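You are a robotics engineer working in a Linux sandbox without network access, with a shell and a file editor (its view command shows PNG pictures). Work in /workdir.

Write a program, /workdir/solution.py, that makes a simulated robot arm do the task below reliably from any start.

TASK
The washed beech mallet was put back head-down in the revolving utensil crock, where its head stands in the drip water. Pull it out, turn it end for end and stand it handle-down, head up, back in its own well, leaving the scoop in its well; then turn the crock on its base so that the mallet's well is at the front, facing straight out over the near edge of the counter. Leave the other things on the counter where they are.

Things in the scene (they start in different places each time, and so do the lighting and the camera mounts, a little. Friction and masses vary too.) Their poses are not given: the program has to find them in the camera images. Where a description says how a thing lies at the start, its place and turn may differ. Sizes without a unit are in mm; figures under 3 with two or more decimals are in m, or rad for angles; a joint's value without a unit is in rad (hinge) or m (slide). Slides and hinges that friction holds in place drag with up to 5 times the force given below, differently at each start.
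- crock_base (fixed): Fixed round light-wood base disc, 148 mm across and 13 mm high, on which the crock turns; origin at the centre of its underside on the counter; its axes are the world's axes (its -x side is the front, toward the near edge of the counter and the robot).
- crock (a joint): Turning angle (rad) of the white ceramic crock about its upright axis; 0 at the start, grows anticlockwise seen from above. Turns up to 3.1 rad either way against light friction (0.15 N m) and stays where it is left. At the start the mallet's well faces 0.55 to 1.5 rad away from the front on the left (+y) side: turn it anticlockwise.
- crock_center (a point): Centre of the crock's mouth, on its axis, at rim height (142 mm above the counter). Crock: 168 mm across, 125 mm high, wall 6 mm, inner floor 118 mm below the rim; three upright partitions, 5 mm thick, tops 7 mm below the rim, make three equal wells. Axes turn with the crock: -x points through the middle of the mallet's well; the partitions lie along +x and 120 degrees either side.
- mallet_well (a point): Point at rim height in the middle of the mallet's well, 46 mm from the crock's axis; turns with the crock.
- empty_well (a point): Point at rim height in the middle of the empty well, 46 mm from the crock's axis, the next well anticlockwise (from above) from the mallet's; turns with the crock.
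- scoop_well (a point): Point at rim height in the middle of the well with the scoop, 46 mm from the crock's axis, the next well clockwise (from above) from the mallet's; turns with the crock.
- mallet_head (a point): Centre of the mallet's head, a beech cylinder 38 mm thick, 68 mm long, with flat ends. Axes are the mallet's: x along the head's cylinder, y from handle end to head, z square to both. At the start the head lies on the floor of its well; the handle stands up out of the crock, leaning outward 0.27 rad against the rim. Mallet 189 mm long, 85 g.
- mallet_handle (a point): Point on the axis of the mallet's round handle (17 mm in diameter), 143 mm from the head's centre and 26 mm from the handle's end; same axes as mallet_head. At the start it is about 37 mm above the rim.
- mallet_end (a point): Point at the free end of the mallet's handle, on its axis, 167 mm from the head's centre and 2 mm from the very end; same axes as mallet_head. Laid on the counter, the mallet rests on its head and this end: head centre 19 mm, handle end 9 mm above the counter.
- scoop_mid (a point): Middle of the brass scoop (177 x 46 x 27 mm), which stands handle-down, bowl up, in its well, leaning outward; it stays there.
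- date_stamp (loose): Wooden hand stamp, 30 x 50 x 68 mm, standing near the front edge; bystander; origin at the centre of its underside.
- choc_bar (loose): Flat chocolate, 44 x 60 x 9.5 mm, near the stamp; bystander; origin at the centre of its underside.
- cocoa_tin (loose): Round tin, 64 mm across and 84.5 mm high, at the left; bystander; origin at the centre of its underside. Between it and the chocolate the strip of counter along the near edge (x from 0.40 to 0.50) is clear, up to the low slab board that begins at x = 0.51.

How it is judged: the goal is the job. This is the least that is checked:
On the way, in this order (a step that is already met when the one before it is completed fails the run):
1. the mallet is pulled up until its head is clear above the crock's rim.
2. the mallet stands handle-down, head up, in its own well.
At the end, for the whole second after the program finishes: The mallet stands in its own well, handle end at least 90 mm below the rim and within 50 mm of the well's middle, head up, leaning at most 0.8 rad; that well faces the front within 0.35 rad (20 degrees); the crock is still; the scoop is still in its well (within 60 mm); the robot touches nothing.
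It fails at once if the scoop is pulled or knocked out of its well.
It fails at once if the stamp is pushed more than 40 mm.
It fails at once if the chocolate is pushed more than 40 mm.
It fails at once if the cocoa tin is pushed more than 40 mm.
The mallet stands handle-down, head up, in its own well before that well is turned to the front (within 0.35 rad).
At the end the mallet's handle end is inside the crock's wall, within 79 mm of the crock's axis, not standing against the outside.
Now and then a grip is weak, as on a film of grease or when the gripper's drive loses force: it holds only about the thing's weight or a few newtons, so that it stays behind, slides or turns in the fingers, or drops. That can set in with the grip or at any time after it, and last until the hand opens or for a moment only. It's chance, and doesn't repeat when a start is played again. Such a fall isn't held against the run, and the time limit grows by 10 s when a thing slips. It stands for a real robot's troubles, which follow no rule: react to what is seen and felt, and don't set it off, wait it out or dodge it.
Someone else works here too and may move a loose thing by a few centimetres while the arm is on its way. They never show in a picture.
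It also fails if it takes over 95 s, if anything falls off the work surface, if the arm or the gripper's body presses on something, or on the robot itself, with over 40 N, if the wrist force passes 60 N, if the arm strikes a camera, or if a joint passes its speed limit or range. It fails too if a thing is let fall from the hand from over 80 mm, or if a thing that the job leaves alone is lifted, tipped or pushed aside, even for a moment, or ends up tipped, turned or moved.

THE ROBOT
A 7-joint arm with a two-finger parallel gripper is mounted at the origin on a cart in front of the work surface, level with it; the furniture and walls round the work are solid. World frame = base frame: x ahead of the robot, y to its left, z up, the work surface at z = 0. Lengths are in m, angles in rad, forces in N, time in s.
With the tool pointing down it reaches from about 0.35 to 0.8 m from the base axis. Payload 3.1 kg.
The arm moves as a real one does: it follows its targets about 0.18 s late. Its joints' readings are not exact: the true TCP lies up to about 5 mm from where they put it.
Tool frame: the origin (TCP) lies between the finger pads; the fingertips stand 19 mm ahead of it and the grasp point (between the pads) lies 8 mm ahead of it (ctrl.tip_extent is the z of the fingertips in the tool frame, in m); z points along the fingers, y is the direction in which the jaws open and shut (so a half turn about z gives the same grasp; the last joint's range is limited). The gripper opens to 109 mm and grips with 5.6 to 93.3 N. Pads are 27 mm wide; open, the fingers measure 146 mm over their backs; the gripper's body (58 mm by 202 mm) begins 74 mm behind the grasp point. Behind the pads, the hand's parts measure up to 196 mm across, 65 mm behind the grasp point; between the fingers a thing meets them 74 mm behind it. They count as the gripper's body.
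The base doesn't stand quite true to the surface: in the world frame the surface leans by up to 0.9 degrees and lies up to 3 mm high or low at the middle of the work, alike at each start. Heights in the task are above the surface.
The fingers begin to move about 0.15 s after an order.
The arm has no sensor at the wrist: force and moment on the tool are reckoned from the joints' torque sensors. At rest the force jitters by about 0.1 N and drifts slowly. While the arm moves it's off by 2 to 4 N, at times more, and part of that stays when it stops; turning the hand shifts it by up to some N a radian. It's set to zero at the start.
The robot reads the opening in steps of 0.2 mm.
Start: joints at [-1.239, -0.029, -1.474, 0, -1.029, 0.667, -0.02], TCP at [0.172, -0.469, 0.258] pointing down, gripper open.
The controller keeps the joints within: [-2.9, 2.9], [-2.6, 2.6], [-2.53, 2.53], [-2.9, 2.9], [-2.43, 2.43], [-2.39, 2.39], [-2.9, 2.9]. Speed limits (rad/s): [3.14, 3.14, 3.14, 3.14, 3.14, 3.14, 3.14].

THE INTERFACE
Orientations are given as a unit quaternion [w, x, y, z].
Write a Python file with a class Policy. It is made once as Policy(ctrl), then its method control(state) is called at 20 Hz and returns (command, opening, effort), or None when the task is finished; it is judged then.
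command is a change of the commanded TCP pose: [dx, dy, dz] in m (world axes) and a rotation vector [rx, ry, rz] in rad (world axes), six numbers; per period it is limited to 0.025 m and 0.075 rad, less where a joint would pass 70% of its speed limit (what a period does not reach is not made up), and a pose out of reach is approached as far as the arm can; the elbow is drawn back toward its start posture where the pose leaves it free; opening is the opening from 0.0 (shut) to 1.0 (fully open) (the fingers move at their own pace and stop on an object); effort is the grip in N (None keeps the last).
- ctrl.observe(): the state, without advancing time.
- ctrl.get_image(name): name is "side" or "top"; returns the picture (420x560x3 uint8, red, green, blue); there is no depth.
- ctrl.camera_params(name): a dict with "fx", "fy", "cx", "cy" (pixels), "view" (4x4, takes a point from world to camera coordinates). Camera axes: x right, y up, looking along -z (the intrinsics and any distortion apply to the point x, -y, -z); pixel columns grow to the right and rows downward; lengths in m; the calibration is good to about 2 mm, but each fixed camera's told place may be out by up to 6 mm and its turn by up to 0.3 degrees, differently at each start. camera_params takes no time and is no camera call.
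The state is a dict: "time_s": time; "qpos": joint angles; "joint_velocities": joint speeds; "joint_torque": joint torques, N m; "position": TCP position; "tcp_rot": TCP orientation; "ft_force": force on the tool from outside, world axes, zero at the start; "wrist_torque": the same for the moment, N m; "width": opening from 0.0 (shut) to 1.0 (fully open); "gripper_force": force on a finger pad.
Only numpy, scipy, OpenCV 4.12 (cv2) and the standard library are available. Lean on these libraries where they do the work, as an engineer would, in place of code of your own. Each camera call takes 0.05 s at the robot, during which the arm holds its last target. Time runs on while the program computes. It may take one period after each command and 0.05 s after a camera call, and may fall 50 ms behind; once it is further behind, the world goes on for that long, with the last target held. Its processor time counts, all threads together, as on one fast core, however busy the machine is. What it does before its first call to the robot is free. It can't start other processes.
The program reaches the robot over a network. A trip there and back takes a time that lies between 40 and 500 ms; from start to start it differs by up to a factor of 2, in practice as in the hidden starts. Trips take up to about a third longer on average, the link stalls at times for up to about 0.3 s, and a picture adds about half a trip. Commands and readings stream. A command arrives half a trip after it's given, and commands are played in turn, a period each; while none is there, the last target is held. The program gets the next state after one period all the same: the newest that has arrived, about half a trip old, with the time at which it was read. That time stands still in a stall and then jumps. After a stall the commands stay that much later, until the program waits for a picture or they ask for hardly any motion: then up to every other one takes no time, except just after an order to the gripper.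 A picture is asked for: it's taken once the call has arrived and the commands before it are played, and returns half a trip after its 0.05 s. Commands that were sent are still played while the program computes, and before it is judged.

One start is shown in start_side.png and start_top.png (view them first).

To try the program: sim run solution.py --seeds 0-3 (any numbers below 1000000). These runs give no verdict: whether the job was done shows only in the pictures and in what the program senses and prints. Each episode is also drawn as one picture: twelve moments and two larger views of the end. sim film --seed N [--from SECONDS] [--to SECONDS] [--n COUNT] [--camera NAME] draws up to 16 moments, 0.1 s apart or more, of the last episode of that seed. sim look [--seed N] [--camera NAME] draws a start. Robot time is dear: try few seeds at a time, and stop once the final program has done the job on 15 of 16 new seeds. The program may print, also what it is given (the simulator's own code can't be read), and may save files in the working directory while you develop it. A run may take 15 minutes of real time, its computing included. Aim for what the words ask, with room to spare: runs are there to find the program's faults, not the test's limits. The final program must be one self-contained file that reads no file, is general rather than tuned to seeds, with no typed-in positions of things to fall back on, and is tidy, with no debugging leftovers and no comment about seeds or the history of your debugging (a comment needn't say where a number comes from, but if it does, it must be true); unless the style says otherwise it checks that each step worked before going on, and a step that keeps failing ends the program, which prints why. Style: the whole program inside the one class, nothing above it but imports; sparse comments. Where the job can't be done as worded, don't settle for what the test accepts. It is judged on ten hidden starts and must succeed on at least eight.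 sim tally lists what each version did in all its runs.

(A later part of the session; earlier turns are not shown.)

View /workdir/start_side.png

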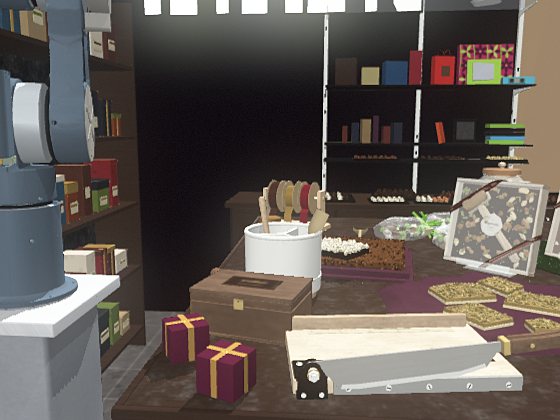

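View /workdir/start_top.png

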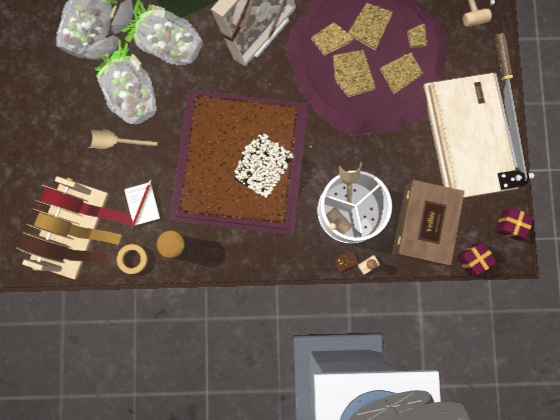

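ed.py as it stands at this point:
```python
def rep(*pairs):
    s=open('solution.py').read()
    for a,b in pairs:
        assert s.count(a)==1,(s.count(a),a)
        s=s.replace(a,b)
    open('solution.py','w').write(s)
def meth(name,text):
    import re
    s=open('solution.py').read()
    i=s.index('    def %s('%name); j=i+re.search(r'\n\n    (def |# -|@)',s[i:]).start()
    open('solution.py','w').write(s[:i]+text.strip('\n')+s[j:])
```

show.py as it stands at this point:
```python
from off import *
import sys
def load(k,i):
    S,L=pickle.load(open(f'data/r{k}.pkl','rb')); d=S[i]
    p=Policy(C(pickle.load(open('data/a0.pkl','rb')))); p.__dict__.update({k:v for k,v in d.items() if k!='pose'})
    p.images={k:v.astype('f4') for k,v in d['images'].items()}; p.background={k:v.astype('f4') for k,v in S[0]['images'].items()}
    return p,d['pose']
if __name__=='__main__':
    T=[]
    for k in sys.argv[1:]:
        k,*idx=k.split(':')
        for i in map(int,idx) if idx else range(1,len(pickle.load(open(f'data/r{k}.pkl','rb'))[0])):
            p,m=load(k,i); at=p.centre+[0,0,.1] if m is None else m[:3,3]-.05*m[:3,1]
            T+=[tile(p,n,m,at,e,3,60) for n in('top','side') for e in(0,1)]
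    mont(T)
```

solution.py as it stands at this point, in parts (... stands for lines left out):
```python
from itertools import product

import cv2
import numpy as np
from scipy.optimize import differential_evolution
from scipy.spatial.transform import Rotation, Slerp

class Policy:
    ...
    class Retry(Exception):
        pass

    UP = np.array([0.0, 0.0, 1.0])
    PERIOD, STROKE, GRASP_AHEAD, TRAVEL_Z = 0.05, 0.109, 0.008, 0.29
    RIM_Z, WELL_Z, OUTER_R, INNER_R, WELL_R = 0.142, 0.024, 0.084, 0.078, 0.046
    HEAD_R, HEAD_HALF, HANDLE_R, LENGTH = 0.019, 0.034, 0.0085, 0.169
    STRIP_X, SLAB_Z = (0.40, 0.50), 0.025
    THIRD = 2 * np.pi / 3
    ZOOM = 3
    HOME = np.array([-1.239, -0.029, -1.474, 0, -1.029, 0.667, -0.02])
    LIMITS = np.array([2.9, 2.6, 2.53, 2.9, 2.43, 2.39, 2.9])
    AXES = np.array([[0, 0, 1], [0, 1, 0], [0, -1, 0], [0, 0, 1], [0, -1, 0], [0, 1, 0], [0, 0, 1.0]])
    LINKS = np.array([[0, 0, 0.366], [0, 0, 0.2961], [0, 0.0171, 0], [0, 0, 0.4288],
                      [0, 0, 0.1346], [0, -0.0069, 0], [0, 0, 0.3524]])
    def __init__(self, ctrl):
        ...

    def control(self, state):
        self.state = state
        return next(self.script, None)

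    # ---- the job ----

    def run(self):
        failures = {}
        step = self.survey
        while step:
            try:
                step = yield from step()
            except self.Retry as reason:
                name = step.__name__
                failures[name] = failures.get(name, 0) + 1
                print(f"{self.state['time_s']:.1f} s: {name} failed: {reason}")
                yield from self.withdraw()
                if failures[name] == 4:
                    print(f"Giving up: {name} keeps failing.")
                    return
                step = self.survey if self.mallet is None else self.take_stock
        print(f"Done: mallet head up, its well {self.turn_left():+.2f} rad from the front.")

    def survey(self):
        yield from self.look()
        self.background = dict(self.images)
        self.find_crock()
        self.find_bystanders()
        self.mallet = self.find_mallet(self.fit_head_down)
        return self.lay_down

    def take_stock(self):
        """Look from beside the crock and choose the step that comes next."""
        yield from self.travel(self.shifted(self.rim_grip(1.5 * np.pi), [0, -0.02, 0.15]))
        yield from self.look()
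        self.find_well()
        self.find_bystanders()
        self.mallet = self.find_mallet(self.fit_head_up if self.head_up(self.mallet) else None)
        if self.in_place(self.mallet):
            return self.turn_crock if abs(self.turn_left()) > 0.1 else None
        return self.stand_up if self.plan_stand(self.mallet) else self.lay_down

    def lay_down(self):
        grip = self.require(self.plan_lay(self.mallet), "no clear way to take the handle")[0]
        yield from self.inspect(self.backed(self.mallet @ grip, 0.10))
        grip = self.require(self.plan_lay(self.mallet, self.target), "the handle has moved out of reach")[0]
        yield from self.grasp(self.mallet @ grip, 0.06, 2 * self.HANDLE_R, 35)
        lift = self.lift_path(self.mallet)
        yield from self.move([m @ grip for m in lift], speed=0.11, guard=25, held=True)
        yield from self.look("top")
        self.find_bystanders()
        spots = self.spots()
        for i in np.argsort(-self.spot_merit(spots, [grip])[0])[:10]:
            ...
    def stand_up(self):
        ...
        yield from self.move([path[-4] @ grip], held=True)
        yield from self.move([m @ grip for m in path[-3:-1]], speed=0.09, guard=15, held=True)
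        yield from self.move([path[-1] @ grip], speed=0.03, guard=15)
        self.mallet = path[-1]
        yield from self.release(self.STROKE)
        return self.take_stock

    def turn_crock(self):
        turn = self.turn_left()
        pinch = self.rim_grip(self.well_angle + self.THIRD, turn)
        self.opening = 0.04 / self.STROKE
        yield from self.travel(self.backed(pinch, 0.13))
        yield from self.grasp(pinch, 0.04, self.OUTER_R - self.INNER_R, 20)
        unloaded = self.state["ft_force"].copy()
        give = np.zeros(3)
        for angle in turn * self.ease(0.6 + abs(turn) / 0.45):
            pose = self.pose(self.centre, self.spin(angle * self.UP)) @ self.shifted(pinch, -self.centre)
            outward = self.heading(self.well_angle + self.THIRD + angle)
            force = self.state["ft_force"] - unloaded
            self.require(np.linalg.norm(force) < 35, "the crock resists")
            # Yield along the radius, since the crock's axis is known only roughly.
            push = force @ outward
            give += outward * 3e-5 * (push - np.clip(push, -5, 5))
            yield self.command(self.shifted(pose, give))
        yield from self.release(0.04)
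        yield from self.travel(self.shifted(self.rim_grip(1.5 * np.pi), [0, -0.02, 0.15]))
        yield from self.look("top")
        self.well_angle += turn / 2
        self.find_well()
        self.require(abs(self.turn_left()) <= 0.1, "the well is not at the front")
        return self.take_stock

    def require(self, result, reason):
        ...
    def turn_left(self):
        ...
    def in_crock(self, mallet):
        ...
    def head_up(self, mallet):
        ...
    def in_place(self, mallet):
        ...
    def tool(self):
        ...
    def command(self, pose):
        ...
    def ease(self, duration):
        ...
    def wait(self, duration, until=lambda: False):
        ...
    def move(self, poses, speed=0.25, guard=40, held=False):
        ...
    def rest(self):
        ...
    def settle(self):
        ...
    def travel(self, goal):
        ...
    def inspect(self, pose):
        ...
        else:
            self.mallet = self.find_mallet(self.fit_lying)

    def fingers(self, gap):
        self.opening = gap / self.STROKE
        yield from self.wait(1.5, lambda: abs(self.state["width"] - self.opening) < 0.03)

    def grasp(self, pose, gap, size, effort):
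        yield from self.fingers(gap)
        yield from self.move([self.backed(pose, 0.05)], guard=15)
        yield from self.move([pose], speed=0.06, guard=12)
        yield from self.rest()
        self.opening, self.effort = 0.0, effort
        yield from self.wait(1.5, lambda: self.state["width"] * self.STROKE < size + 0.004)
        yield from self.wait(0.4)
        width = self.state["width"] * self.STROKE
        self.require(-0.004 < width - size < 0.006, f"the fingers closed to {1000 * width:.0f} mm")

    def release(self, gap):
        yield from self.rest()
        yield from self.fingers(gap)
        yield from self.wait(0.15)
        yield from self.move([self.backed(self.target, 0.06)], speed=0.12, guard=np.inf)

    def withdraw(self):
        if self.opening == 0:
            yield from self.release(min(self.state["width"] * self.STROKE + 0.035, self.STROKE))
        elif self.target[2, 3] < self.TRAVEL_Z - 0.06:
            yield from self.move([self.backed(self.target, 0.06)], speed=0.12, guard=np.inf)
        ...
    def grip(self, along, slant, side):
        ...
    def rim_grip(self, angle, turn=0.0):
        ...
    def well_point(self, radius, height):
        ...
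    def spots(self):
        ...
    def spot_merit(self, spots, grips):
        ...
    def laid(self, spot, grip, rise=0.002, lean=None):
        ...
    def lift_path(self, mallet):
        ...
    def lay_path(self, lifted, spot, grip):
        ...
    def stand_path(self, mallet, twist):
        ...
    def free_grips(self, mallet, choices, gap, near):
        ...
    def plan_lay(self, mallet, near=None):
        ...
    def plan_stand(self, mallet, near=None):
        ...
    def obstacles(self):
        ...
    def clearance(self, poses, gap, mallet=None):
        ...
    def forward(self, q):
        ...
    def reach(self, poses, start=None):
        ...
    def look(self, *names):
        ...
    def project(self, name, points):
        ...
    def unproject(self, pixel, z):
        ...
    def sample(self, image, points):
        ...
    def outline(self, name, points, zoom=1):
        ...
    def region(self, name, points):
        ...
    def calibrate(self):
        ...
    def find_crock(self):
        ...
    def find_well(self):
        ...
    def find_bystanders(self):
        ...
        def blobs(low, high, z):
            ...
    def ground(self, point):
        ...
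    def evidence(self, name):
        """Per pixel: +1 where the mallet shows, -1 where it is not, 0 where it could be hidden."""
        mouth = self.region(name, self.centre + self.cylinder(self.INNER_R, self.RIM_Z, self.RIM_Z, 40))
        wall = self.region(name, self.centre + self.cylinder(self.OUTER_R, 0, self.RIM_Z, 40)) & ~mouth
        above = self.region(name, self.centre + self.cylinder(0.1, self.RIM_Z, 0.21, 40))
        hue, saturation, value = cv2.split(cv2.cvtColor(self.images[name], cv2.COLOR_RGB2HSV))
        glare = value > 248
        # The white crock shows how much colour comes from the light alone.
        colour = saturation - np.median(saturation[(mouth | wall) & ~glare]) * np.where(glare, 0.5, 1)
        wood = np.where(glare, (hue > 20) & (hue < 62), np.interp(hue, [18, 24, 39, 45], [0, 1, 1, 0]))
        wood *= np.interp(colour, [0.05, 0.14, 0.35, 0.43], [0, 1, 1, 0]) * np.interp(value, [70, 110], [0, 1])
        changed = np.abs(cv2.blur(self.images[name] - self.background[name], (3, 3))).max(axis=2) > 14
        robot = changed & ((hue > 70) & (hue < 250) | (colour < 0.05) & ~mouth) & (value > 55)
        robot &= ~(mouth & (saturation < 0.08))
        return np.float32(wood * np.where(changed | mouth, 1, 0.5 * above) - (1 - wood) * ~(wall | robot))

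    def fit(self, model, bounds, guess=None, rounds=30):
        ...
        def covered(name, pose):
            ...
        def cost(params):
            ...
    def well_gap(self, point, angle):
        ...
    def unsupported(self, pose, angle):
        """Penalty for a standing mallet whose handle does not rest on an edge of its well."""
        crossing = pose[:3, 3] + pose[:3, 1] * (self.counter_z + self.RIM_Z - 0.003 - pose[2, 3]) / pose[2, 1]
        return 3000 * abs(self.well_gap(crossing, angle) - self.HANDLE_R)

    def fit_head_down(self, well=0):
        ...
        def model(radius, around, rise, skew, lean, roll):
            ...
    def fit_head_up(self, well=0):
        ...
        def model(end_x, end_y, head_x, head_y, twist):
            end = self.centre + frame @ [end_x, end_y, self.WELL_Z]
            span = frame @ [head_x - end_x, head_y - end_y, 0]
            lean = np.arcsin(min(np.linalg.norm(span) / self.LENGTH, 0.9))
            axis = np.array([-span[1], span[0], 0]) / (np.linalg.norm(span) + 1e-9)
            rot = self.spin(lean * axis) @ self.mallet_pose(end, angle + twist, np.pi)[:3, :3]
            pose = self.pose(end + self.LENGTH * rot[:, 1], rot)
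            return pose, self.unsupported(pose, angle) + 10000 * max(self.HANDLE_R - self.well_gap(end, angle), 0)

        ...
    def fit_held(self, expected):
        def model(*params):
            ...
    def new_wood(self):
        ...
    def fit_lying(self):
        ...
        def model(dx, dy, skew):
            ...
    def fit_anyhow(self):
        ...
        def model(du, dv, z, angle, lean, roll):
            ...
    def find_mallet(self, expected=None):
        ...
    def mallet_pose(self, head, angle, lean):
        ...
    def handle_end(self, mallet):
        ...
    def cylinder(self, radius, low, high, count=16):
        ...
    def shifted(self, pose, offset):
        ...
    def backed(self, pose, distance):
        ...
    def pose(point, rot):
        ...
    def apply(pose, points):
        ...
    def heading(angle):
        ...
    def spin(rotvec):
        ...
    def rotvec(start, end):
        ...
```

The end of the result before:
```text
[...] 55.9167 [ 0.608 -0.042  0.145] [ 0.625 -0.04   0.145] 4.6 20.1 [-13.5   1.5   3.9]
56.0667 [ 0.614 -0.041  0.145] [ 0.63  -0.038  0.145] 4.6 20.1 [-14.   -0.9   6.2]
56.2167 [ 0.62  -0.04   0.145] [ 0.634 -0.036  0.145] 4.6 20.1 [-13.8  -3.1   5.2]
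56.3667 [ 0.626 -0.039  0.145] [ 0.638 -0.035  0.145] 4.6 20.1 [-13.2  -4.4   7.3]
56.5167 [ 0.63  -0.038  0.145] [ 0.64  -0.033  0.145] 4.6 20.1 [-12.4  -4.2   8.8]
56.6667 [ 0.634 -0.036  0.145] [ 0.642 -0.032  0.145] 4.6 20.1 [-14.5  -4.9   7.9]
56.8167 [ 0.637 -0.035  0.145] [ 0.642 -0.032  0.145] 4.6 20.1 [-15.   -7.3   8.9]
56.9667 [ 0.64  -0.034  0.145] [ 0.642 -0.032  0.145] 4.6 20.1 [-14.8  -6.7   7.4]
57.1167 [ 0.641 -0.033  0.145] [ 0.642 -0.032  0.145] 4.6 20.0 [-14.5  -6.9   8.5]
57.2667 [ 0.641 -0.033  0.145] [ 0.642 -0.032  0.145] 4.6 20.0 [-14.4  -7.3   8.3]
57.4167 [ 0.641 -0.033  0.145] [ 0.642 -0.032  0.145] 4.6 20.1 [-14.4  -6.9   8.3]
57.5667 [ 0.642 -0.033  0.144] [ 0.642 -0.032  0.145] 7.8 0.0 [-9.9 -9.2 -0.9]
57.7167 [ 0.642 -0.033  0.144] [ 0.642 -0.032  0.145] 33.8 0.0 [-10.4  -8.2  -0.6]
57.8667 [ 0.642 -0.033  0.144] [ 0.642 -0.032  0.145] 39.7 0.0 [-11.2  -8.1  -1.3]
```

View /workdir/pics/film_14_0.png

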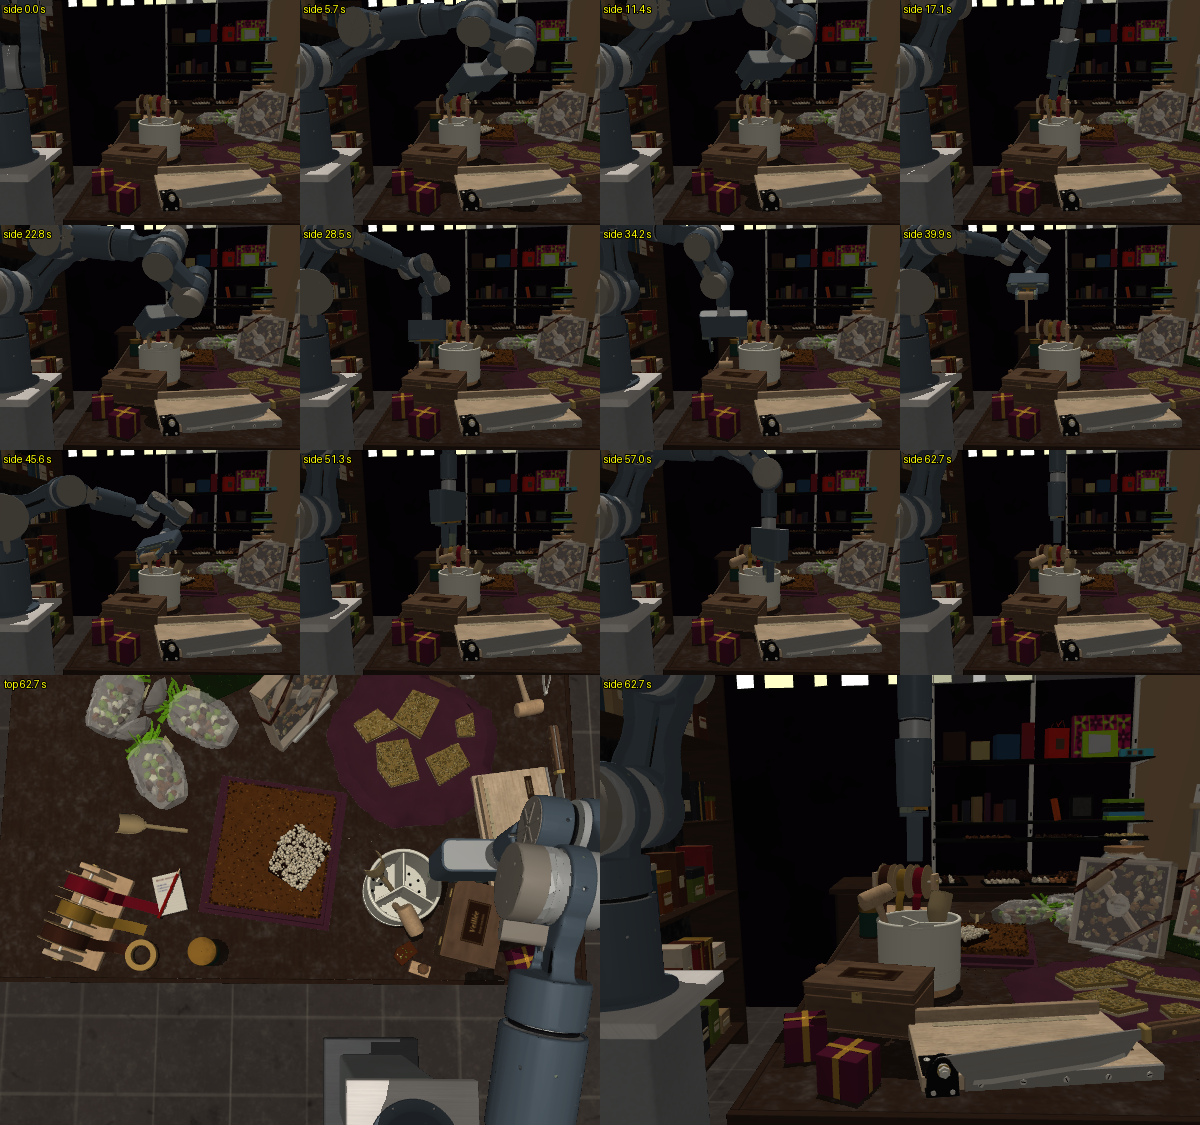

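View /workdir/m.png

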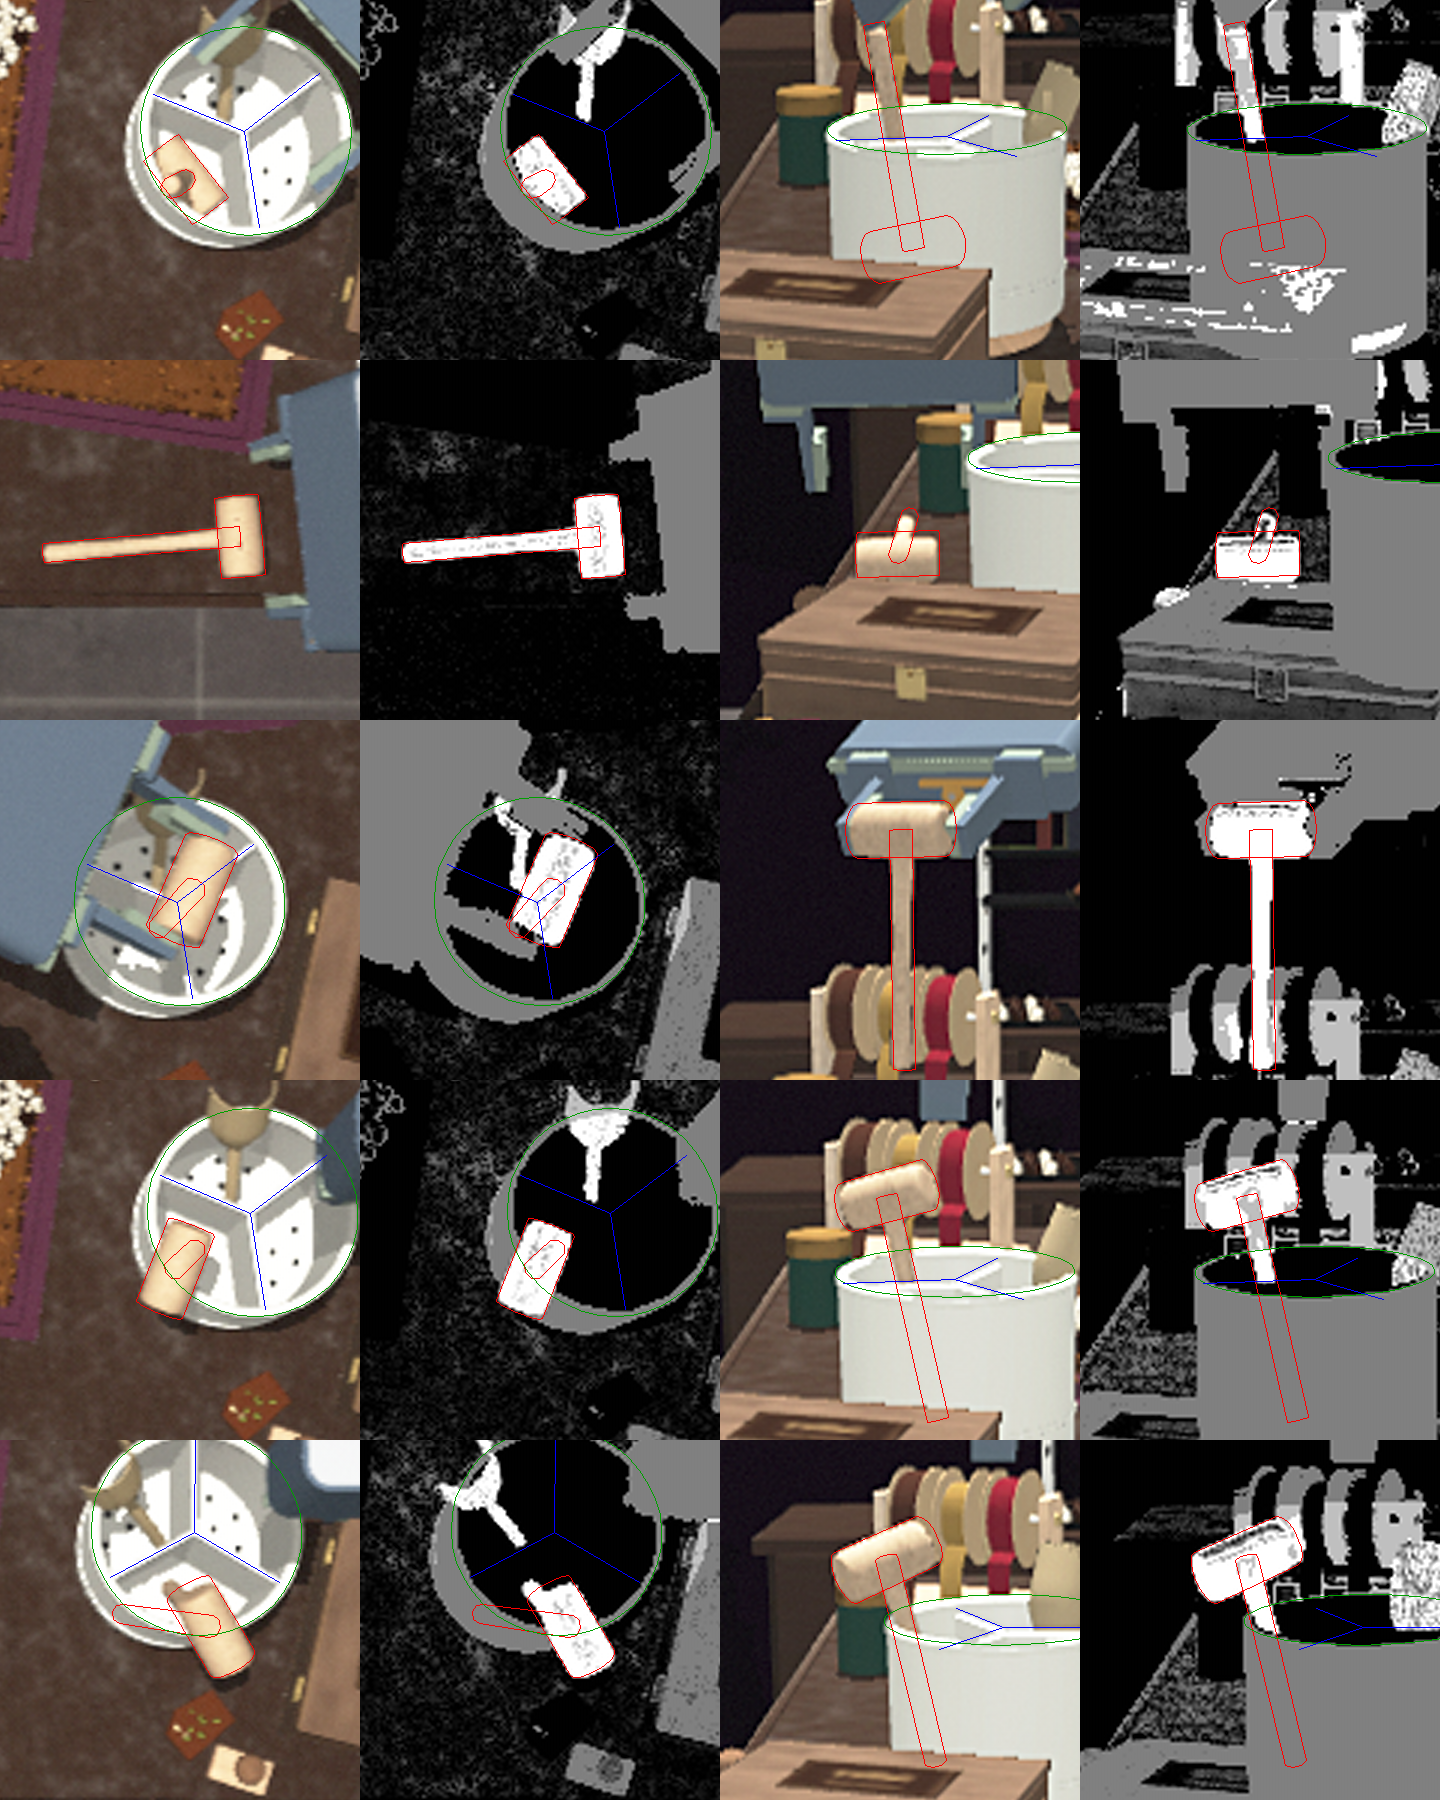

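```bash
cd /workdir; python3 - <<'E'
from ed import *
meth('turn_crock','''
    def turn_crock(self):
        turn = self.turn_left()
        arc = [self.rim_grip(self.well_angle + self.THIRD + a) for a in np.linspace(0, turn, 25)]
        self.opening = 0.04 / self.STROKE
        yield from self.travel(self.backed(arc[0], 0.11))
        yield from self.grasp(arc[0], 0.04, self.OUTER_R - self.INNER_R, 25)
        yield from self.move(arc[1:], speed=0.04, guard=35)
        self.well_angle += turn / 2
        yield from self.release(0.04)
        yield from self.stand_aside()
        self.require(abs(self.turn_left()) < self.FRONT_TOLERANCE, "the well is not at the front")
        return self.next_step()
''')
meth('take_stock','''
    def take_stock(self):
        yield from self.stand_aside()
        return self.next_step()

    def stand_aside(self):
        yield from self.travel(self.shifted(self.rim_grip(1.5 * np.pi), [0, -0.04, 0.15]))
        yield from self.look()
        self.find_well()

    def next_step(self):
        self.find_bystanders()
        self.mallet = self.find_mallet(self.fit_head_up if self.head_up(self.mallet) else None)
        if self.in_place(self.mallet):
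            return None if abs(self.turn_left()) < self.FRONT_TOLERANCE else self.turn_crock
        return self.stand_up if self.plan_stand(self.mallet) else self.lay_down
''')
meth('run','''
    def run(self):
        tries, trouble = Counter(), "the mallet does not stay in place"
        step = self.survey
        while step:
            name = step.__name__
            tries[name] += 1
            if tries[name] > (8 if step == self.take_stock else 4):
                print(f"Giving up: {name} keeps failing: {trouble}.")
                return
            try:
                step = yield from step()
            except self.Retry as error:
                trouble = str(error)
                print(f"{self.state['time_s']:.1f} s: {name} failed: {trouble}.")
                yield from self.withdraw()
                step = self.survey if self.mallet is None else self.take_stock
        print(f"Done: mallet head up, its well {self.turn_left():+.2f} rad from the front.")
''')
meth('rim_grip','''
    def rim_grip(self, angle):
        out = self.heading(angle)
        point = self.centre + out * (self.INNER_R + self.OUTER_R) / 2 + self.UP * self.RIM_Z
        return self.pose(point, np.c_[np.cross(out, self.UP), -out, -self.UP])
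''')
meth('grasp','''
    def grasp(self, pose, gap, size, effort):
        yield from self.fingers(gap)
        yield from self.move([self.backed(pose, 0.06)], guard=15)
        yield from self.move([pose], speed=0.06, guard=12)
        yield from self.rest()
        for _ in range(2):
            self.opening, self.effort = 0.0, effort
            yield from self.wait(1.5, lambda: self.state["width"] * self.STROKE < size + 0.004)
            yield from self.wait(0.4)
            width = self.state["width"] * self.STROKE
            self.require(-0.004 < width - size < 0.006, f"the fingers closed to {1000 * width:.0f} mm")
            if self.state["gripper_force"] > effort / 2:
                return
            yield from self.fingers(size + 0.02)
        raise self.Retry("the grip is weak")
''')
rep(("from itertools","from collections import Counter\nfrom itertools"),
("    THIRD = 2 * np.pi / 3","    THIRD, FRONT_TOLERANCE = 2 * np.pi / 3, 0.1"),
("        hue, saturation, value = cv2.split(cv2.cvt","""        for end in self.INNER_R * self.heading(self.well_angle + np.pi + self.THIRD * np.arange(3)) * (name == "top"):
            wall |= self.region(name, self.centre + [p + z * self.UP for p in (0, end) for z in (self.WELL_Z, self.RIM_Z)])
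        hue, saturation, value = cv2.split(cv2.cvt"""),
("return pose, self.unsupported(pose, angle) + 10000 * max(self.HANDLE_R - self.well_gap(end, angle), 0)",
"""sunk = max(self.HANDLE_R - self.well_gap(end, angle), 0)
            return pose, self.unsupported(pose, angle) + 10000 * sunk + 500 * np.hypot(end_x - 0.02, end_y)"""),
("return 3000 * abs(self.well_gap(crossing, angle) - self.HANDLE_R)","return (1000 * (self.well_gap(crossing, angle) - self.HANDLE_R)) ** 2"))
E
python3 - <<'E'
from show import *
for i in(6,7):
    p,m=load(72728,i); f=p.fit_head_up(); print(f[0],f[2],p.spin(-p.well_angle*p.UP)@(p.handle_end(f[1])-p.centre))
E
python3 mkdbg.py; sim run dbg.py --seeds 1-4
```

```text
921.3905670558163 0.87231517 [ 0.031 -0.004  0.024]
1015.5958262259063 0.8490073 [0.031 0.001 0.024]
seed 1: ran (48.69 s, 1.32 s of it while the program computed)
  peaks (forces smoothed over 0.04 s; joint_speed as a share of its limit): {'wrist_N': 15.51, 'joint_speed': 0.44}
  printed:
    0.0    fit_head_down 314 0.71 [0.632 0.046 0.043] [ 0.18  -0.239 -0.954]
    0.0 found; crock [ 0.66   0.019 -0.   ] 0.71 end [ 0.088 -0.013  0.204]
       cal top 0.96 -3.0 2.5
       cal side 0.89 1.5 1.75
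    6.5    fit_head_down 362 0.85 [0.633 0.039 0.049] [ 0.205 -0.167 -0.964]
    6.5 found; crock [0.666 0.011 0.006] 0.71 end [0.088 0.001 0.206]
    11.9 grasped 16.3 35 [-4.5  4.6  1.6] [-0.12  0.81 -0.74  0.3  -0.73  1.3  -2.5 ]
    17.0 release 16.3 [-5.5 11.8 -5.1] [ 0.92  0.87 -1.02 -0.42 -0.77  1.05 -0.63]
       cal top 0.95 -0.25 0.0
       cal side 0.94 -0.75 -0.5
    21.6    fit_lying 912 0.89 [0.441 0.163 0.023] [-0.011 -0.998  0.062]
    21.6 found; crock [0.665 0.012 0.004] 0.71 end [ 0.377 -0.099  0.009]
    25.2 grasped 67.6 25 [-4.4  5.4  4.5] [-0.34  0.2  -1.95  0.69 -0.92  0.41 -2.19]
       cal top 0.86 -1.0 0.5
       cal side 0.9 0.5 0.75
    29.1    fit_held 1478 0.85 [0.633 0.033 0.343] [0.015 0.039 0.999]
    29.1 held [-0.001 -0.002 -0.007] [0.04  0.    0.014]
    32.4 release 67.6 [-3.9 12.7 -5.8] [ 0.69  0.66 -1.2  -0.85 -0.86  0.94 -0.73]
    36.9    fit_head_up 1033 0.86 [0.601 0.064 0.19 ] [-0.256  0.205  0.945]
    36.9 found; crock [0.667 0.009 0.007] 0.7 end [ 0.031 -0.001  0.024]
    42.2 grasped 4.4 25 [ 4.2 13.5  0.5] [-0.12  0.49 -1.15  0.   -0.77  0.74  0.06]
    43.8 release 4.9 [-0.3 18.2 13.6] [-0.1   0.64 -0.95  0.   -0.71  0.84 -0.57]
    46.8    fit_head_up 1057 0.83 [0.58 0.01 0.19] [-0.335  0.006  0.942]
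    46.8 found; crock [0.667 0.009 0.007] 0.04 end [0.03  0.002 0.024]
    Done: mallet head up, its well +0.04 rad from the front.
    log 27740
seed 2: ran (49.48 s, 1.78 s of it while the program computed)
  peaks (forces smoothed over 0.04 s; joint_speed as a share of its limit): {'wrist_N': 53.89, 'joint_speed': 0.7}
  printed:
    0.0    fit_head_down 344 0.82 [0.626 0.074 0.05 ] [ 0.239 -0.162 -0.957]
    0.0 found; crock [0.66  0.048 0.007] 0.71 end [0.091 0.008 0.205]
       cal top 0.98 0.5 -1.0
       cal side 0.96 -1.25 0.0
    5.0    fit_head_down 355 0.8 [0.623 0.078 0.05 ] [ 0.21  -0.179 -0.961]
    5.0 found; crock [0.656 0.051 0.007] 0.71 end [0.089 0.001 0.206]
    9.1 grasped 16.3 35 [-0.2  1.2 -0.9] [ 0.94  0.25 -1.97 -1.21 -0.96  0.43  2.2 ]
    15.6 release 16.3 [-2.5  9.4 17.4] [ 0.94  0.75 -1.23 -0.54 -0.9   0.71 -0.21]
       cal top 0.96 -1.25 0.0
       cal side 0.94 1.0 -1.0
    22.1    fit_lying 752 0.89 [0.459 0.134 0.024] [-0.206 -0.977  0.062]
    22.1 found; crock [0.656 0.048 0.005] 0.71 end [ 0.286 -0.086  0.009]
    25.6 grasped 67.6 25 [-3.3 -0.3  0.9] [-0.29  0.04 -2.03  0.6  -0.9   0.29 -1.92]
       cal top 0.86 0.25 -0.75
       cal side 0.71 -0.75 0.75
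    29.5    fit_held 1424 0.87 [0.621 0.07  0.348] [-0.011 -0.013  1.   ]
    29.5 held [ 0.001  0.001 -0.007] [-0.015 -0.    -0.013]
    32.9 release 67.6 [-2.1  3.2 -2.5] [ 0.68  1.03 -0.78 -0.88 -0.7   1.4  -0.68]
    37.8    fit_head_up 964 0.91 [0.593 0.11  0.187] [-0.254  0.289  0.923]
    37.8 found; crock [0.654 0.048 0.007] 0.71 end [0.022 0.002 0.024]
    42.5 grasped 4.4 25 [ 1.  -2.1  0.9] [-0.06  0.44 -1.21 -0.   -0.79  0.71  0.12]
    44.1 release 4.4 [-0.7 -9.7  3.7] [-0.05  0.6  -1.02 -0.   -0.73  0.8  -0.52]
    47.7    fit_head_up 961 0.85 [0.569 0.055 0.187] [-0.374  0.062  0.926]
    47.7 found; crock [0.654 0.048 0.007] -0.01 end [0.022 0.003 0.024]
    Done: mallet head up, its well -0.01 rad from the front.
    log 16896
seed 3: ran (48.66 s, 1.44 s of it while the program computed)
  peaks (forces smoothed over 0.04 s; joint_speed as a share of its limit): {'wrist_N': 12.38, 'joint_speed': 0.4}
  printed:
    0.0    fit_head_down 399 0.84 [0.566 0.068 0.043] [ 0.12  -0.233 -0.965]
    0.0 found; crock [0.586 0.031 0.   ] 1.04 end [ 0.087 -0.004  0.207]
       cal top 0.97 2.5 -0.25
       cal side 0.91 1.25 2.5
    5.7    fit_head_down 613 0.81 [0.563 0.074 0.048] [ 0.125 -0.231 -0.965]
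    5.7 found; crock [0.586 0.038 0.005] 1.04 end [0.087 0.    0.206]
    9.8 grasped 16.3 35 [-2.9 -2.9 -1. ] [-0.29  0.68 -1.05  0.61 -0.89  1.1  -2.27]
    14.9 release 16.3 [-2.9 -2.2 -2.1] [ 0.91  0.79 -1.01 -0.24 -0.75  0.91 -0.65]
       cal top 0.98 0.0 1.0
       cal side 0.28 -0.75 -1.25
    19.8    fit_lying 864 0.9 [0.441 0.262 0.024] [ 0.002 -0.998  0.062]
    19.8 found; crock [0.588 0.038 0.005] 1.04 end [ 0.413 -0.071  0.009]
    23.5 grasped 67.6 25 [-2.6 -3.6 -0.6] [ 0.    0.11 -1.97  0.62 -0.86  0.29 -1.86]
       cal top 0.89 -0.5 -0.75
       cal side 0.5 0.0 0.75
    27.9    fit_held 1372 0.92 [0.563 0.071 0.344] [0.022 0.031 0.999]
    27.9 held [ 0.002 -0.002 -0.005] [0.038 0.    0.005]
    31.4 release 67.6 [-2.6 -1.4 -2.7] [ 0.62  1.09 -0.65 -0.74 -0.67  1.6  -0.53]
    36.9    fit_head_up 941 0.86 [0.542 0.113 0.185] [-0.213  0.313  0.926]
    36.9 found; crock [0.586 0.037 0.005] 1.04 end [ 0.024 -0.005  0.024]
    41.4 grasped 4.4 25 [ 1.5  4.  -1.9] [-0.08  0.16 -1.52  0.   -0.89  0.57  0.44]
    43.7 release 4.4 [-4.8  2.5 10.1] [-0.07  0.39 -1.26  0.   -0.81  0.68 -0.55]
    46.7    fit_head_up 949 0.83 [0.5   0.036 0.186] [-0.362 -0.016  0.932]
    46.7 found; crock [0.586 0.037 0.005] 0.03 end [ 0.025 -0.001  0.024]
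    Done: mallet head up, its well +0.03 rad from the front.
    log 99968
seed 4: ran (62.36 s, 3.63 s of it while the program computed)
  peaks (forces smoothed over 0.04 s; joint_speed as a share of its limit): {'wrist_N': 12.79, 'joint_speed': 0.5}
  printed:
    0.0    fit_head_down 358 0.8 [0.587 0.102 0.046] [ 0.18  -0.19  -0.965]
    0.0 found; crock [0.618 0.074 0.003] 0.74 end [ 0.086 -0.003  0.206]
       cal top 0.98 -0.5 3.5
       cal side 0.91 -0.75 0.25
    6.6    fit_head_down 309 0.71 [0.595 0.1   0.047] [ 0.216 -0.197 -0.956]
    6.6 found; crock [0.626 0.073 0.004] 0.74 end [0.091 0.001 0.205]
    11.0 grasped 16.3 35 [7.5 7.4 1.7] [-0.11  0.81 -0.82  0.44 -0.76  1.31 -2.41]
    16.4 release 16.3 [9.7 4.9 0.3] [ 0.76  0.87 -0.93 -0.24 -0.73  1.05 -0.51]
       cal top 0.97 -0.5 0.0
       cal side 0.92 -1.25 -1.0
    22.2    fit_lying 958 0.91 [0.44  0.189 0.021] [-0.315 -0.947  0.062]
    22.2 found; crock [0.626 0.072 0.002] 0.74 end [ 0.285 -0.115  0.009]
    22.2 s: stand_up failed: the head has moved out of reach.
    27.7    fit_head_down -211 -0.72 [0.582 0.11  0.045] [ 0.063 -0.111 -0.992]
    27.7    fit_head_down -199 -0.87 [0.61  0.046 0.045] [ 0.01  -0.11  -0.994]
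    27.7    fit_head_up -146 -0.55 [0.598 0.151 0.189] [-0.158  0.2    0.967]
    27.7    fit_head_up -266 -0.73 [0.57  0.064 0.184] [-0.198  0.282  0.939]
    27.7    fit_lying 923 0.9 [0.44  0.189 0.021] [-0.317 -0.946  0.062]
    27.7    fit_anyhow 892 0.91 [0.441 0.189 0.021] [-0.304 -0.948  0.098]
    27.7 found; crock [0.626 0.072 0.002] 0.74 end [ 0.285 -0.115  0.009]
       cal top 0.98 -0.25 -0.25
       cal side 0.93 0.0 0.25
    34.1    fit_lying 961 0.9 [0.439 0.188 0.021] [-0.307 -0.95   0.062]
    34.1 found; crock [0.625 0.071 0.002] 0.74 end [ 0.286 -0.115  0.009]
    37.8 grasped 67.8 25 [ 9.2  1.4 -2.3] [-0.34 -0.04 -2.23  0.8  -0.91  0.22 -2.02]
       cal top 0.87 0.5 0.5
       cal side 0.68 0.75 0.0
    41.7    fit_held 1033 0.85 [0.593 0.098 0.341] [0.027 0.036 0.999]
    41.7 held [-0.001 -0.002 -0.002] [ 0.043 -0.     0.013]
    45.2 release 67.8 [ 8.6  2.4 -1.6] [ 0.69  0.81 -0.93 -0.71 -0.78  1.24 -0.55]
    50.1    fit_head_up 913 0.8 [0.559 0.126 0.184] [-0.287  0.201  0.937]
    50.1 found; crock [0.627 0.072 0.002] 0.74 end [ 0.028 -0.001  0.024]
    55.0 grasped 4.4 25 [5.8 2.2 2.4] [-0.03  0.35 -1.32 -0.   -0.83  0.65  0.19]
    56.7 release 4.4 [ 6.3 -1.1 11.2] [-0.02  0.51 -1.13 -0.   -0.77  0.74 -0.47]
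    60.3    fit_head_up 1010 0.87 [0.541 0.05  0.184] [-0.351 -0.085  0.932]
    60.3 found; crock [0.627 0.072 0.002] 0.03 end [0.026 0.008 0.024]
    Done: mallet head up, its well +0.03 rad from the front.
    log 87840
seed 1 drawn, picture: /workdir/pics/film_18_1.png
seed 2 drawn, picture: /workdir/pics/film_18_2.png
seed 3 drawn, picture: /workdir/pics/film_18_3.png
seed 4 drawn, picture: /workdir/pics/film_18_4.png
4 run
```

```bash
cd /workdir; cat > lg.py <<'E'
import pickle,numpy as np,sys
np.set_printoptions(precision=3,suppress=True,linewidth=200)
S,L=pickle.load(open(f'data/r{sys.argv[1]}.pkl','rb'))
for st,t,o in L[::3]:
    if float(sys.argv[2])<st['time_s']<float(sys.argv[3]): print('%.2f'%st['time_s'],st['position'],t[:3,3],round(st['width']*109,1),round(st['gripper_force']),st['ft_force'].round(1),st['qpos'].round(2),abs(st['joint_velocities']).max().round(1))
E
python3 lg.py 16896 9 19; sim film --seed 2 --from 11 --to 19 --n 12; python3 - <<'E'
from show import *
p,m=load(87840,2); print(p.bystanders)
from itertools import product
for c,g,r in p.free_grips(m,product([0],[.8,.95,1.1,1.25],[1,-1]),.096,p.tool()):
    print(c,r,[(t,p.clearance([x@g for x in p.stand_path(m,t)[-4:]],.109).min().round(3), p.reach([x@g for x in p.stand_path(m,t)]) is not None) for t in (-1,-.5,0,.5)],p.reach([p.backed(m@g,.08)]))
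print(p.state['qpos'])
E
```

```text
9.12 [0.589 0.106 0.186] [0.588 0.107 0.186] 16.3 35 [-0.2  1.2 -0.9] [ 0.94  0.25 -1.97 -1.21 -0.96  0.43  2.2 ] 0.0
9.28 [0.589 0.106 0.186] [0.587 0.108 0.193] 16.3 35 [-0.3  0.9 -1.1] [ 0.94  0.25 -1.97 -1.21 -0.96  0.43  2.2 ] 0.0
9.43 [0.588 0.106 0.186] [0.586 0.109 0.206] 16.5 35 [-0.8  1.6 -1.1] [ 0.94  0.25 -1.97 -1.21 -0.96  0.43  2.19] 0.0
9.57 [0.587 0.107 0.193] [0.586 0.109 0.225] 16.3 35 [-1.7  1.6 -0.8] [ 0.94  0.23 -1.97 -1.2  -0.97  0.43  2.18] 0.2
9.72 [0.586 0.108 0.207] [0.586 0.109 0.246] 16.3 35 [-0.1  1.7 -0.8] [ 0.95  0.2  -1.97 -1.19 -0.98  0.43  2.15] 0.2
9.88 [0.586 0.109 0.225] [0.586 0.109 0.268] 16.3 35 [-1.3  1.3 -3.8] [ 0.95  0.17 -1.96 -1.19 -1.    0.44  2.12] 0.3
10.03 [0.586 0.109 0.246] [0.586 0.109 0.289] 16.3 35 [-1.   2.7  0.3] [ 0.95  0.13 -1.95 -1.18 -1.01  0.44  2.08] 0.3
10.18 [0.586 0.109 0.268] [0.586 0.109 0.307] 16.3 35 [-1.3  1.8 -0.1] [ 0.96  0.09 -1.94 -1.18 -1.03  0.44  2.03] 0.3
10.32 [0.586 0.109 0.289] [0.586 0.109 0.321] 16.3 35 [-0.6  1.4 -0.6] [ 0.96  0.06 -1.93 -1.17 -1.04  0.45  1.99] 0.3
10.47 [0.586 0.109 0.307] [0.586 0.109 0.328] 16.3 35 [-2.5  1.1 -1.8] [ 0.96  0.03 -1.92 -1.17 -1.05  0.45  1.95] 0.2
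10.62 [0.586 0.109 0.32 ] [0.585 0.109 0.328] 16.3 35 [ 0.4  1.7 -0.2] [ 0.96  0.01 -1.9  -1.17 -1.06  0.46  1.93] 0.1
10.95 [0.585 0.108 0.327] [0.584 0.11  0.328] 16.3 35 [-0.8 -0.2 -1.6] [ 0.96  0.   -1.9  -1.16 -1.07  0.46  1.91] 0.0
11.10 [0.585 0.109 0.328] [0.581 0.112 0.328] 16.3 35 [-0.   0.9  0.1] [ 0.96 -0.   -1.9  -1.16 -1.07  0.46  1.9 ] 0.1
11.25 [0.583 0.11  0.328] [0.576 0.116 0.328] 16.3 35 [-1.8  1.6  0.2] [ 0.97 -0.03 -1.92 -1.16 -1.07  0.44  1.89] 0.3
11.40 [0.58  0.112 0.328] [0.57  0.12  0.329] 16.3 35 [-1.2  2.3  0. ] [ 0.97 -0.08 -1.97 -1.17 -1.07  0.41  1.85] 0.4
11.55 [0.576 0.115 0.329] [0.562 0.125 0.329] 16.3 35 [-1.6  1.4 -0.1] [ 0.98 -0.16 -2.03 -1.17 -1.08  0.36  1.79] 0.6
11.70 [0.569 0.119 0.33 ] [0.553 0.13  0.329] 16.3 35 [-1.  -0.1  0.2] [ 0.99 -0.26 -2.1  -1.16 -1.09  0.29  1.71] 0.8
11.85 [0.562 0.123 0.33 ] [0.544 0.137 0.329] 16.3 35 [-0.4  1.1 -0.7] [ 1.   -0.39 -2.18 -1.13 -1.11  0.21  1.58] 1.0
12.00 [0.552 0.129 0.33 ] [0.533 0.143 0.329] 16.3 35 [ 0.1 -0.1 -1.3] [ 0.98 -0.53 -2.25 -1.08 -1.14  0.1   1.41] 1.3
12.15 [0.542 0.134 0.329] [0.522 0.151 0.33 ] 16.3 35 [-1.   2.8 -0.2] [ 0.94 -0.68 -2.29 -0.98 -1.17 -0.02  1.17] 1.9
12.30 [0.531 0.138 0.327] [0.51  0.158 0.33 ] 16.3 35 [-0.9  2.5  0. ] [ 0.84 -0.78 -2.28 -0.81 -1.21 -0.16  0.87] 2.1
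12.45 [0.522 0.141 0.323] [0.498 0.166 0.33 ] 16.3 35 [-1.8  2.8  0.8] [ 0.69 -0.82 -2.24 -0.59 -1.26 -0.27  0.55] 2.2
12.60 [0.513 0.143 0.318] [0.486 0.174 0.33 ] 16.3 35 [-2.3  1.2 -1.1] [ 0.52 -0.82 -2.19 -0.35 -1.3  -0.34  0.22] 2.2
12.75 [0.504 0.146 0.313] [0.474 0.182 0.33 ] 16.3 35 [-2.8  2.4 -1.6] [ 0.34 -0.81 -2.15 -0.1  -1.33 -0.36 -0.11] 2.2
12.90 [0.495 0.149 0.31 ] [0.461 0.19  0.331] 16.3 35 [-1.7  1.2 -0.6] [ 0.15 -0.79 -2.11  0.14 -1.36 -0.33 -0.44] 2.2
13.05 [0.485 0.155 0.308] [0.449 0.198 0.331] 16.3 35 [-1.4  1.8  0.2] [-0.03 -0.74 -2.07  0.35 -1.38 -0.22 -0.77] 2.0
13.20 [0.476 0.162 0.31 ] [0.45  0.215 0.291] 16.3 35 [-3.4  1.9 -1.5] [-0.15 -0.65 -2.    0.49 -1.39 -0.08 -1.03] 1.5
13.35 [0.469 0.167 0.306] [0.452 0.232 0.245] 16.3 35 [-2.3 -1.4  2.9] [-0.17 -0.54 -1.91  0.51 -1.37  0.04 -1.17] 0.6
13.50 [0.466 0.182 0.271] [0.455 0.249 0.203] 16.3 35 [-4.1  0.8  0.3] [ 0.01 -0.46 -1.88  0.36 -1.31  0.04 -1.08] 1.6
13.65 [0.465 0.202 0.228] [0.457 0.263 0.167] 16.3 35 [-2.4  2.6 -1.5] [ 0.25 -0.37 -1.86  0.16 -1.24  0.04 -0.88] 1.5
13.80 [0.468 0.22  0.187] [0.459 0.273 0.142] 16.3 35 [-2.8  2.1 -1.1] [ 0.45 -0.25 -1.83 -0.03 -1.18  0.06 -0.69] 1.2
13.95 [0.47  0.234 0.152] [0.46  0.282 0.12 ] 16.3 35 [-3.1  2.7 -1. ] [ 0.6  -0.1  -1.78 -0.18 -1.12  0.12 -0.52] 1.0
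14.10 [0.474 0.246 0.126] [0.461 0.289 0.101] 16.3 35 [-3.1  2.7 -1.4] [ 0.71  0.06 -1.69 -0.29 -1.08  0.21 -0.41] 1.0
14.25 [0.476 0.255 0.104] [0.462 0.294 0.087] 16.3 35 [-2.2  2.5  1.9] [ 0.79  0.21 -1.61 -0.37 -1.04  0.3  -0.33] 0.9
14.40 [0.479 0.265 0.086] [0.462 0.298 0.078] 16.3 35 [-2.2  7.9  5.6] [ 0.84  0.34 -1.52 -0.42 -1.01  0.38 -0.28] 0.8
14.55 [0.48  0.27  0.072] [0.463 0.3   0.073] 16.3 35 [-1.2  7.4  4.5] [ 0.87  0.44 -1.45 -0.46 -0.99  0.46 -0.25] 0.6
14.70 [0.481 0.274 0.061] [0.463 0.3   0.072] 16.3 35 [0.  4.4 2. ] [ 0.89  0.51 -1.4  -0.48 -0.97  0.51 -0.24] 0.4
14.85 [0.48  0.275 0.056] [0.463 0.3   0.066] 16.5 35 [-0.4  4.5  2.3] [ 0.9   0.55 -1.38 -0.49 -0.96  0.54 -0.23] 0.2
15.00 [0.481 0.274 0.056] [0.463 0.302 0.058] 16.3 35 [-2.5  3.7  1.4] [ 0.9   0.56 -1.37 -0.49 -0.95  0.56 -0.23] 0.2
15.15 [0.481 0.276 0.051] [0.463 0.303 0.05 ] 16.3 35 [-2.4  3.6  3.3] [ 0.91  0.6  -1.34 -0.5  -0.93  0.59 -0.22] 0.3
15.30 [0.482 0.278 0.042] [0.463 0.304 0.042] 16.5 35 [-0.2  5.9  2.6] [ 0.92  0.65 -1.3  -0.52 -0.92  0.63 -0.22] 0.4
15.45 [0.482 0.279 0.033] [0.463 0.304 0.038] 16.5 35 [-1.8  4.   3.5] [ 0.94  0.72 -1.25 -0.53 -0.9   0.68 -0.22] 0.4
15.60 [0.482 0.279 0.028] [0.463 0.304 0.038] 16.3 47 [-4.3  8.7 18.3] [ 0.95  0.77 -1.21 -0.55 -0.89  0.73 -0.21] 0.3
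15.75 [0.482 0.28  0.027] [0.463 0.304 0.038] 16.3 56 [-7.9 11.4 31.9] [ 0.95  0.79 -1.19 -0.56 -0.88  0.76 -0.21] 0.1
15.90 [0.482 0.28  0.027] [0.463 0.304 0.038] 16.3 55 [-8.1 12.7 31.5] [ 0.95  0.8  -1.18 -0.56 -0.88  0.77 -0.21] 0.0
16.05 [0.482 0.28  0.027] [0.463 0.304 0.038] 16.3 54 [-8.3 10.9 30.8] [ 0.95  0.8  -1.18 -0.56 -0.87  0.77 -0.21] 0.0
16.20 [0.482 0.28  0.027] [0.463 0.304 0.038] 17.1 18 [-5.  10.4 34.1] [ 0.95  0.8  -1.18 -0.56 -0.87  0.78 -0.21] 0.1
16.35 [0.491 0.279 0.032] [0.463 0.304 0.038] 41.0 21 [26.3 -3.9 40.2] [ 0.95  0.8  -1.18 -0.58 -0.86  0.77 -0.21] 0.1
16.50 [0.494 0.278 0.034] [0.463 0.304 0.038] 49.0 21 [29.1 -4.  40.9] [ 0.95  0.79 -1.18 -0.58 -0.86  0.78 -0.21] 0.0
16.65 [0.494 0.278 0.034] [0.464 0.306 0.04 ] 49.4 22 [28.9 -4.1 41.4] [ 0.95  0.79 -1.19 -0.58 -0.86  0.78 -0.21] 0.0
16.80 [0.494 0.278 0.034] [0.465 0.315 0.052] 49.4 21 [29.  -4.6 40.1] [ 0.95  0.79 -1.19 -0.58 -0.85  0.78 -0.21] 0.0
16.95 [0.492 0.279 0.034] [0.467 0.326 0.067] 49.6 14 [19.8 -6.  25.5] [ 0.95  0.79 -1.19 -0.58 -0.85  0.79 -0.21] 0.1
17.10 [0.482 0.287 0.034] [0.468 0.336 0.08 ] 49.9 0 [-4.4  1.8 -2.7] [ 0.95  0.8  -1.17 -0.56 -0.85  0.81 -0.22] 0.2
17.25 [0.485 0.301 0.048] [0.469 0.34  0.085] 50.1 0 [-2.6  0.2 -2.2] [ 0.96  0.8  -1.13 -0.55 -0.85  0.84 -0.23] 0.3
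17.40 [0.487 0.312 0.062] [0.469 0.34  0.092] 50.1 0 [-2.8  2.5 -2.7] [ 0.97  0.8  -1.1  -0.55 -0.85  0.87 -0.24] 0.2
17.55 [0.487 0.315 0.068] [0.469 0.34  0.111] 50.7 0 [-3.4  2.4 -2.3] [ 0.97  0.8  -1.08 -0.55 -0.84  0.88 -0.25] 0.1
17.70 [0.485 0.314 0.073] [0.469 0.34  0.141] 75.0 0 [-2.1  1.7 -3.9] [ 0.97  0.8  -1.08 -0.55 -0.85  0.89 -0.25] 0.1
17.85 [0.486 0.316 0.094] [0.467 0.33  0.162] 103.7 0 [-2.7  2.  -2.5] [ 0.97  0.77 -1.08 -0.55 -0.86  0.91 -0.27] 0.2
18.00 [0.487 0.316 0.125] [0.464 0.307 0.162] 108.8 0 [-2.2  2.9 -2.5] [ 0.98  0.73 -1.07 -0.56 -0.87  0.93 -0.29] 0.3
18.15 [0.488 0.308 0.146] [0.461 0.288 0.162] 109.0 0 [-0.6  4.4 -0.2] [ 0.98  0.66 -1.12 -0.58 -0.9   0.9  -0.23] 0.7
18.30 [0.478 0.288 0.146] [0.458 0.267 0.162] 109.0 0 [-6.1  4.6 -3.9] [ 0.96  0.58 -1.21 -0.56 -0.92  0.84 -0.21] 0.5
18.45 [0.479 0.267 0.149] [0.454 0.245 0.162] 109.0 0 [-1.9  3.4 -0.6] [ 0.87  0.5  -1.24 -0.46 -0.93  0.81 -0.3 ] 0.8
18.60 [0.476 0.244 0.149] [0.451 0.221 0.162] 109.0 0 [-2.6  2.6 -1.1] [ 0.74  0.42 -1.28 -0.34 -0.94  0.77 -0.43] 0.9
18.75 [0.473 0.221 0.149] [0.447 0.198 0.162] 109.0 0 [-3.   3.4 -1.5] [ 0.59  0.33 -1.35 -0.2  -0.96  0.71 -0.58] 1.1
18.90 [0.47  0.197 0.149] [0.444 0.175 0.162] 109.0 0 [-2.9  3.5 -0.2] [ 0.42  0.22 -1.45 -0.05 -0.97  0.63 -0.74] 1.2
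picture: /workdir/pics/part_0_2.png
{'tin': (array([0.458, 0.49 ]), 0.034, 0.0845), 'chocolate': (array([0.452, 0.085]), 0.033, 0.01), 'stamp': (array([0.441, 0.19 ]), 0.029, 0.068)}
[-0.47  -0.191 -2.202  0.721 -1.024  0.323 -1.986]
```

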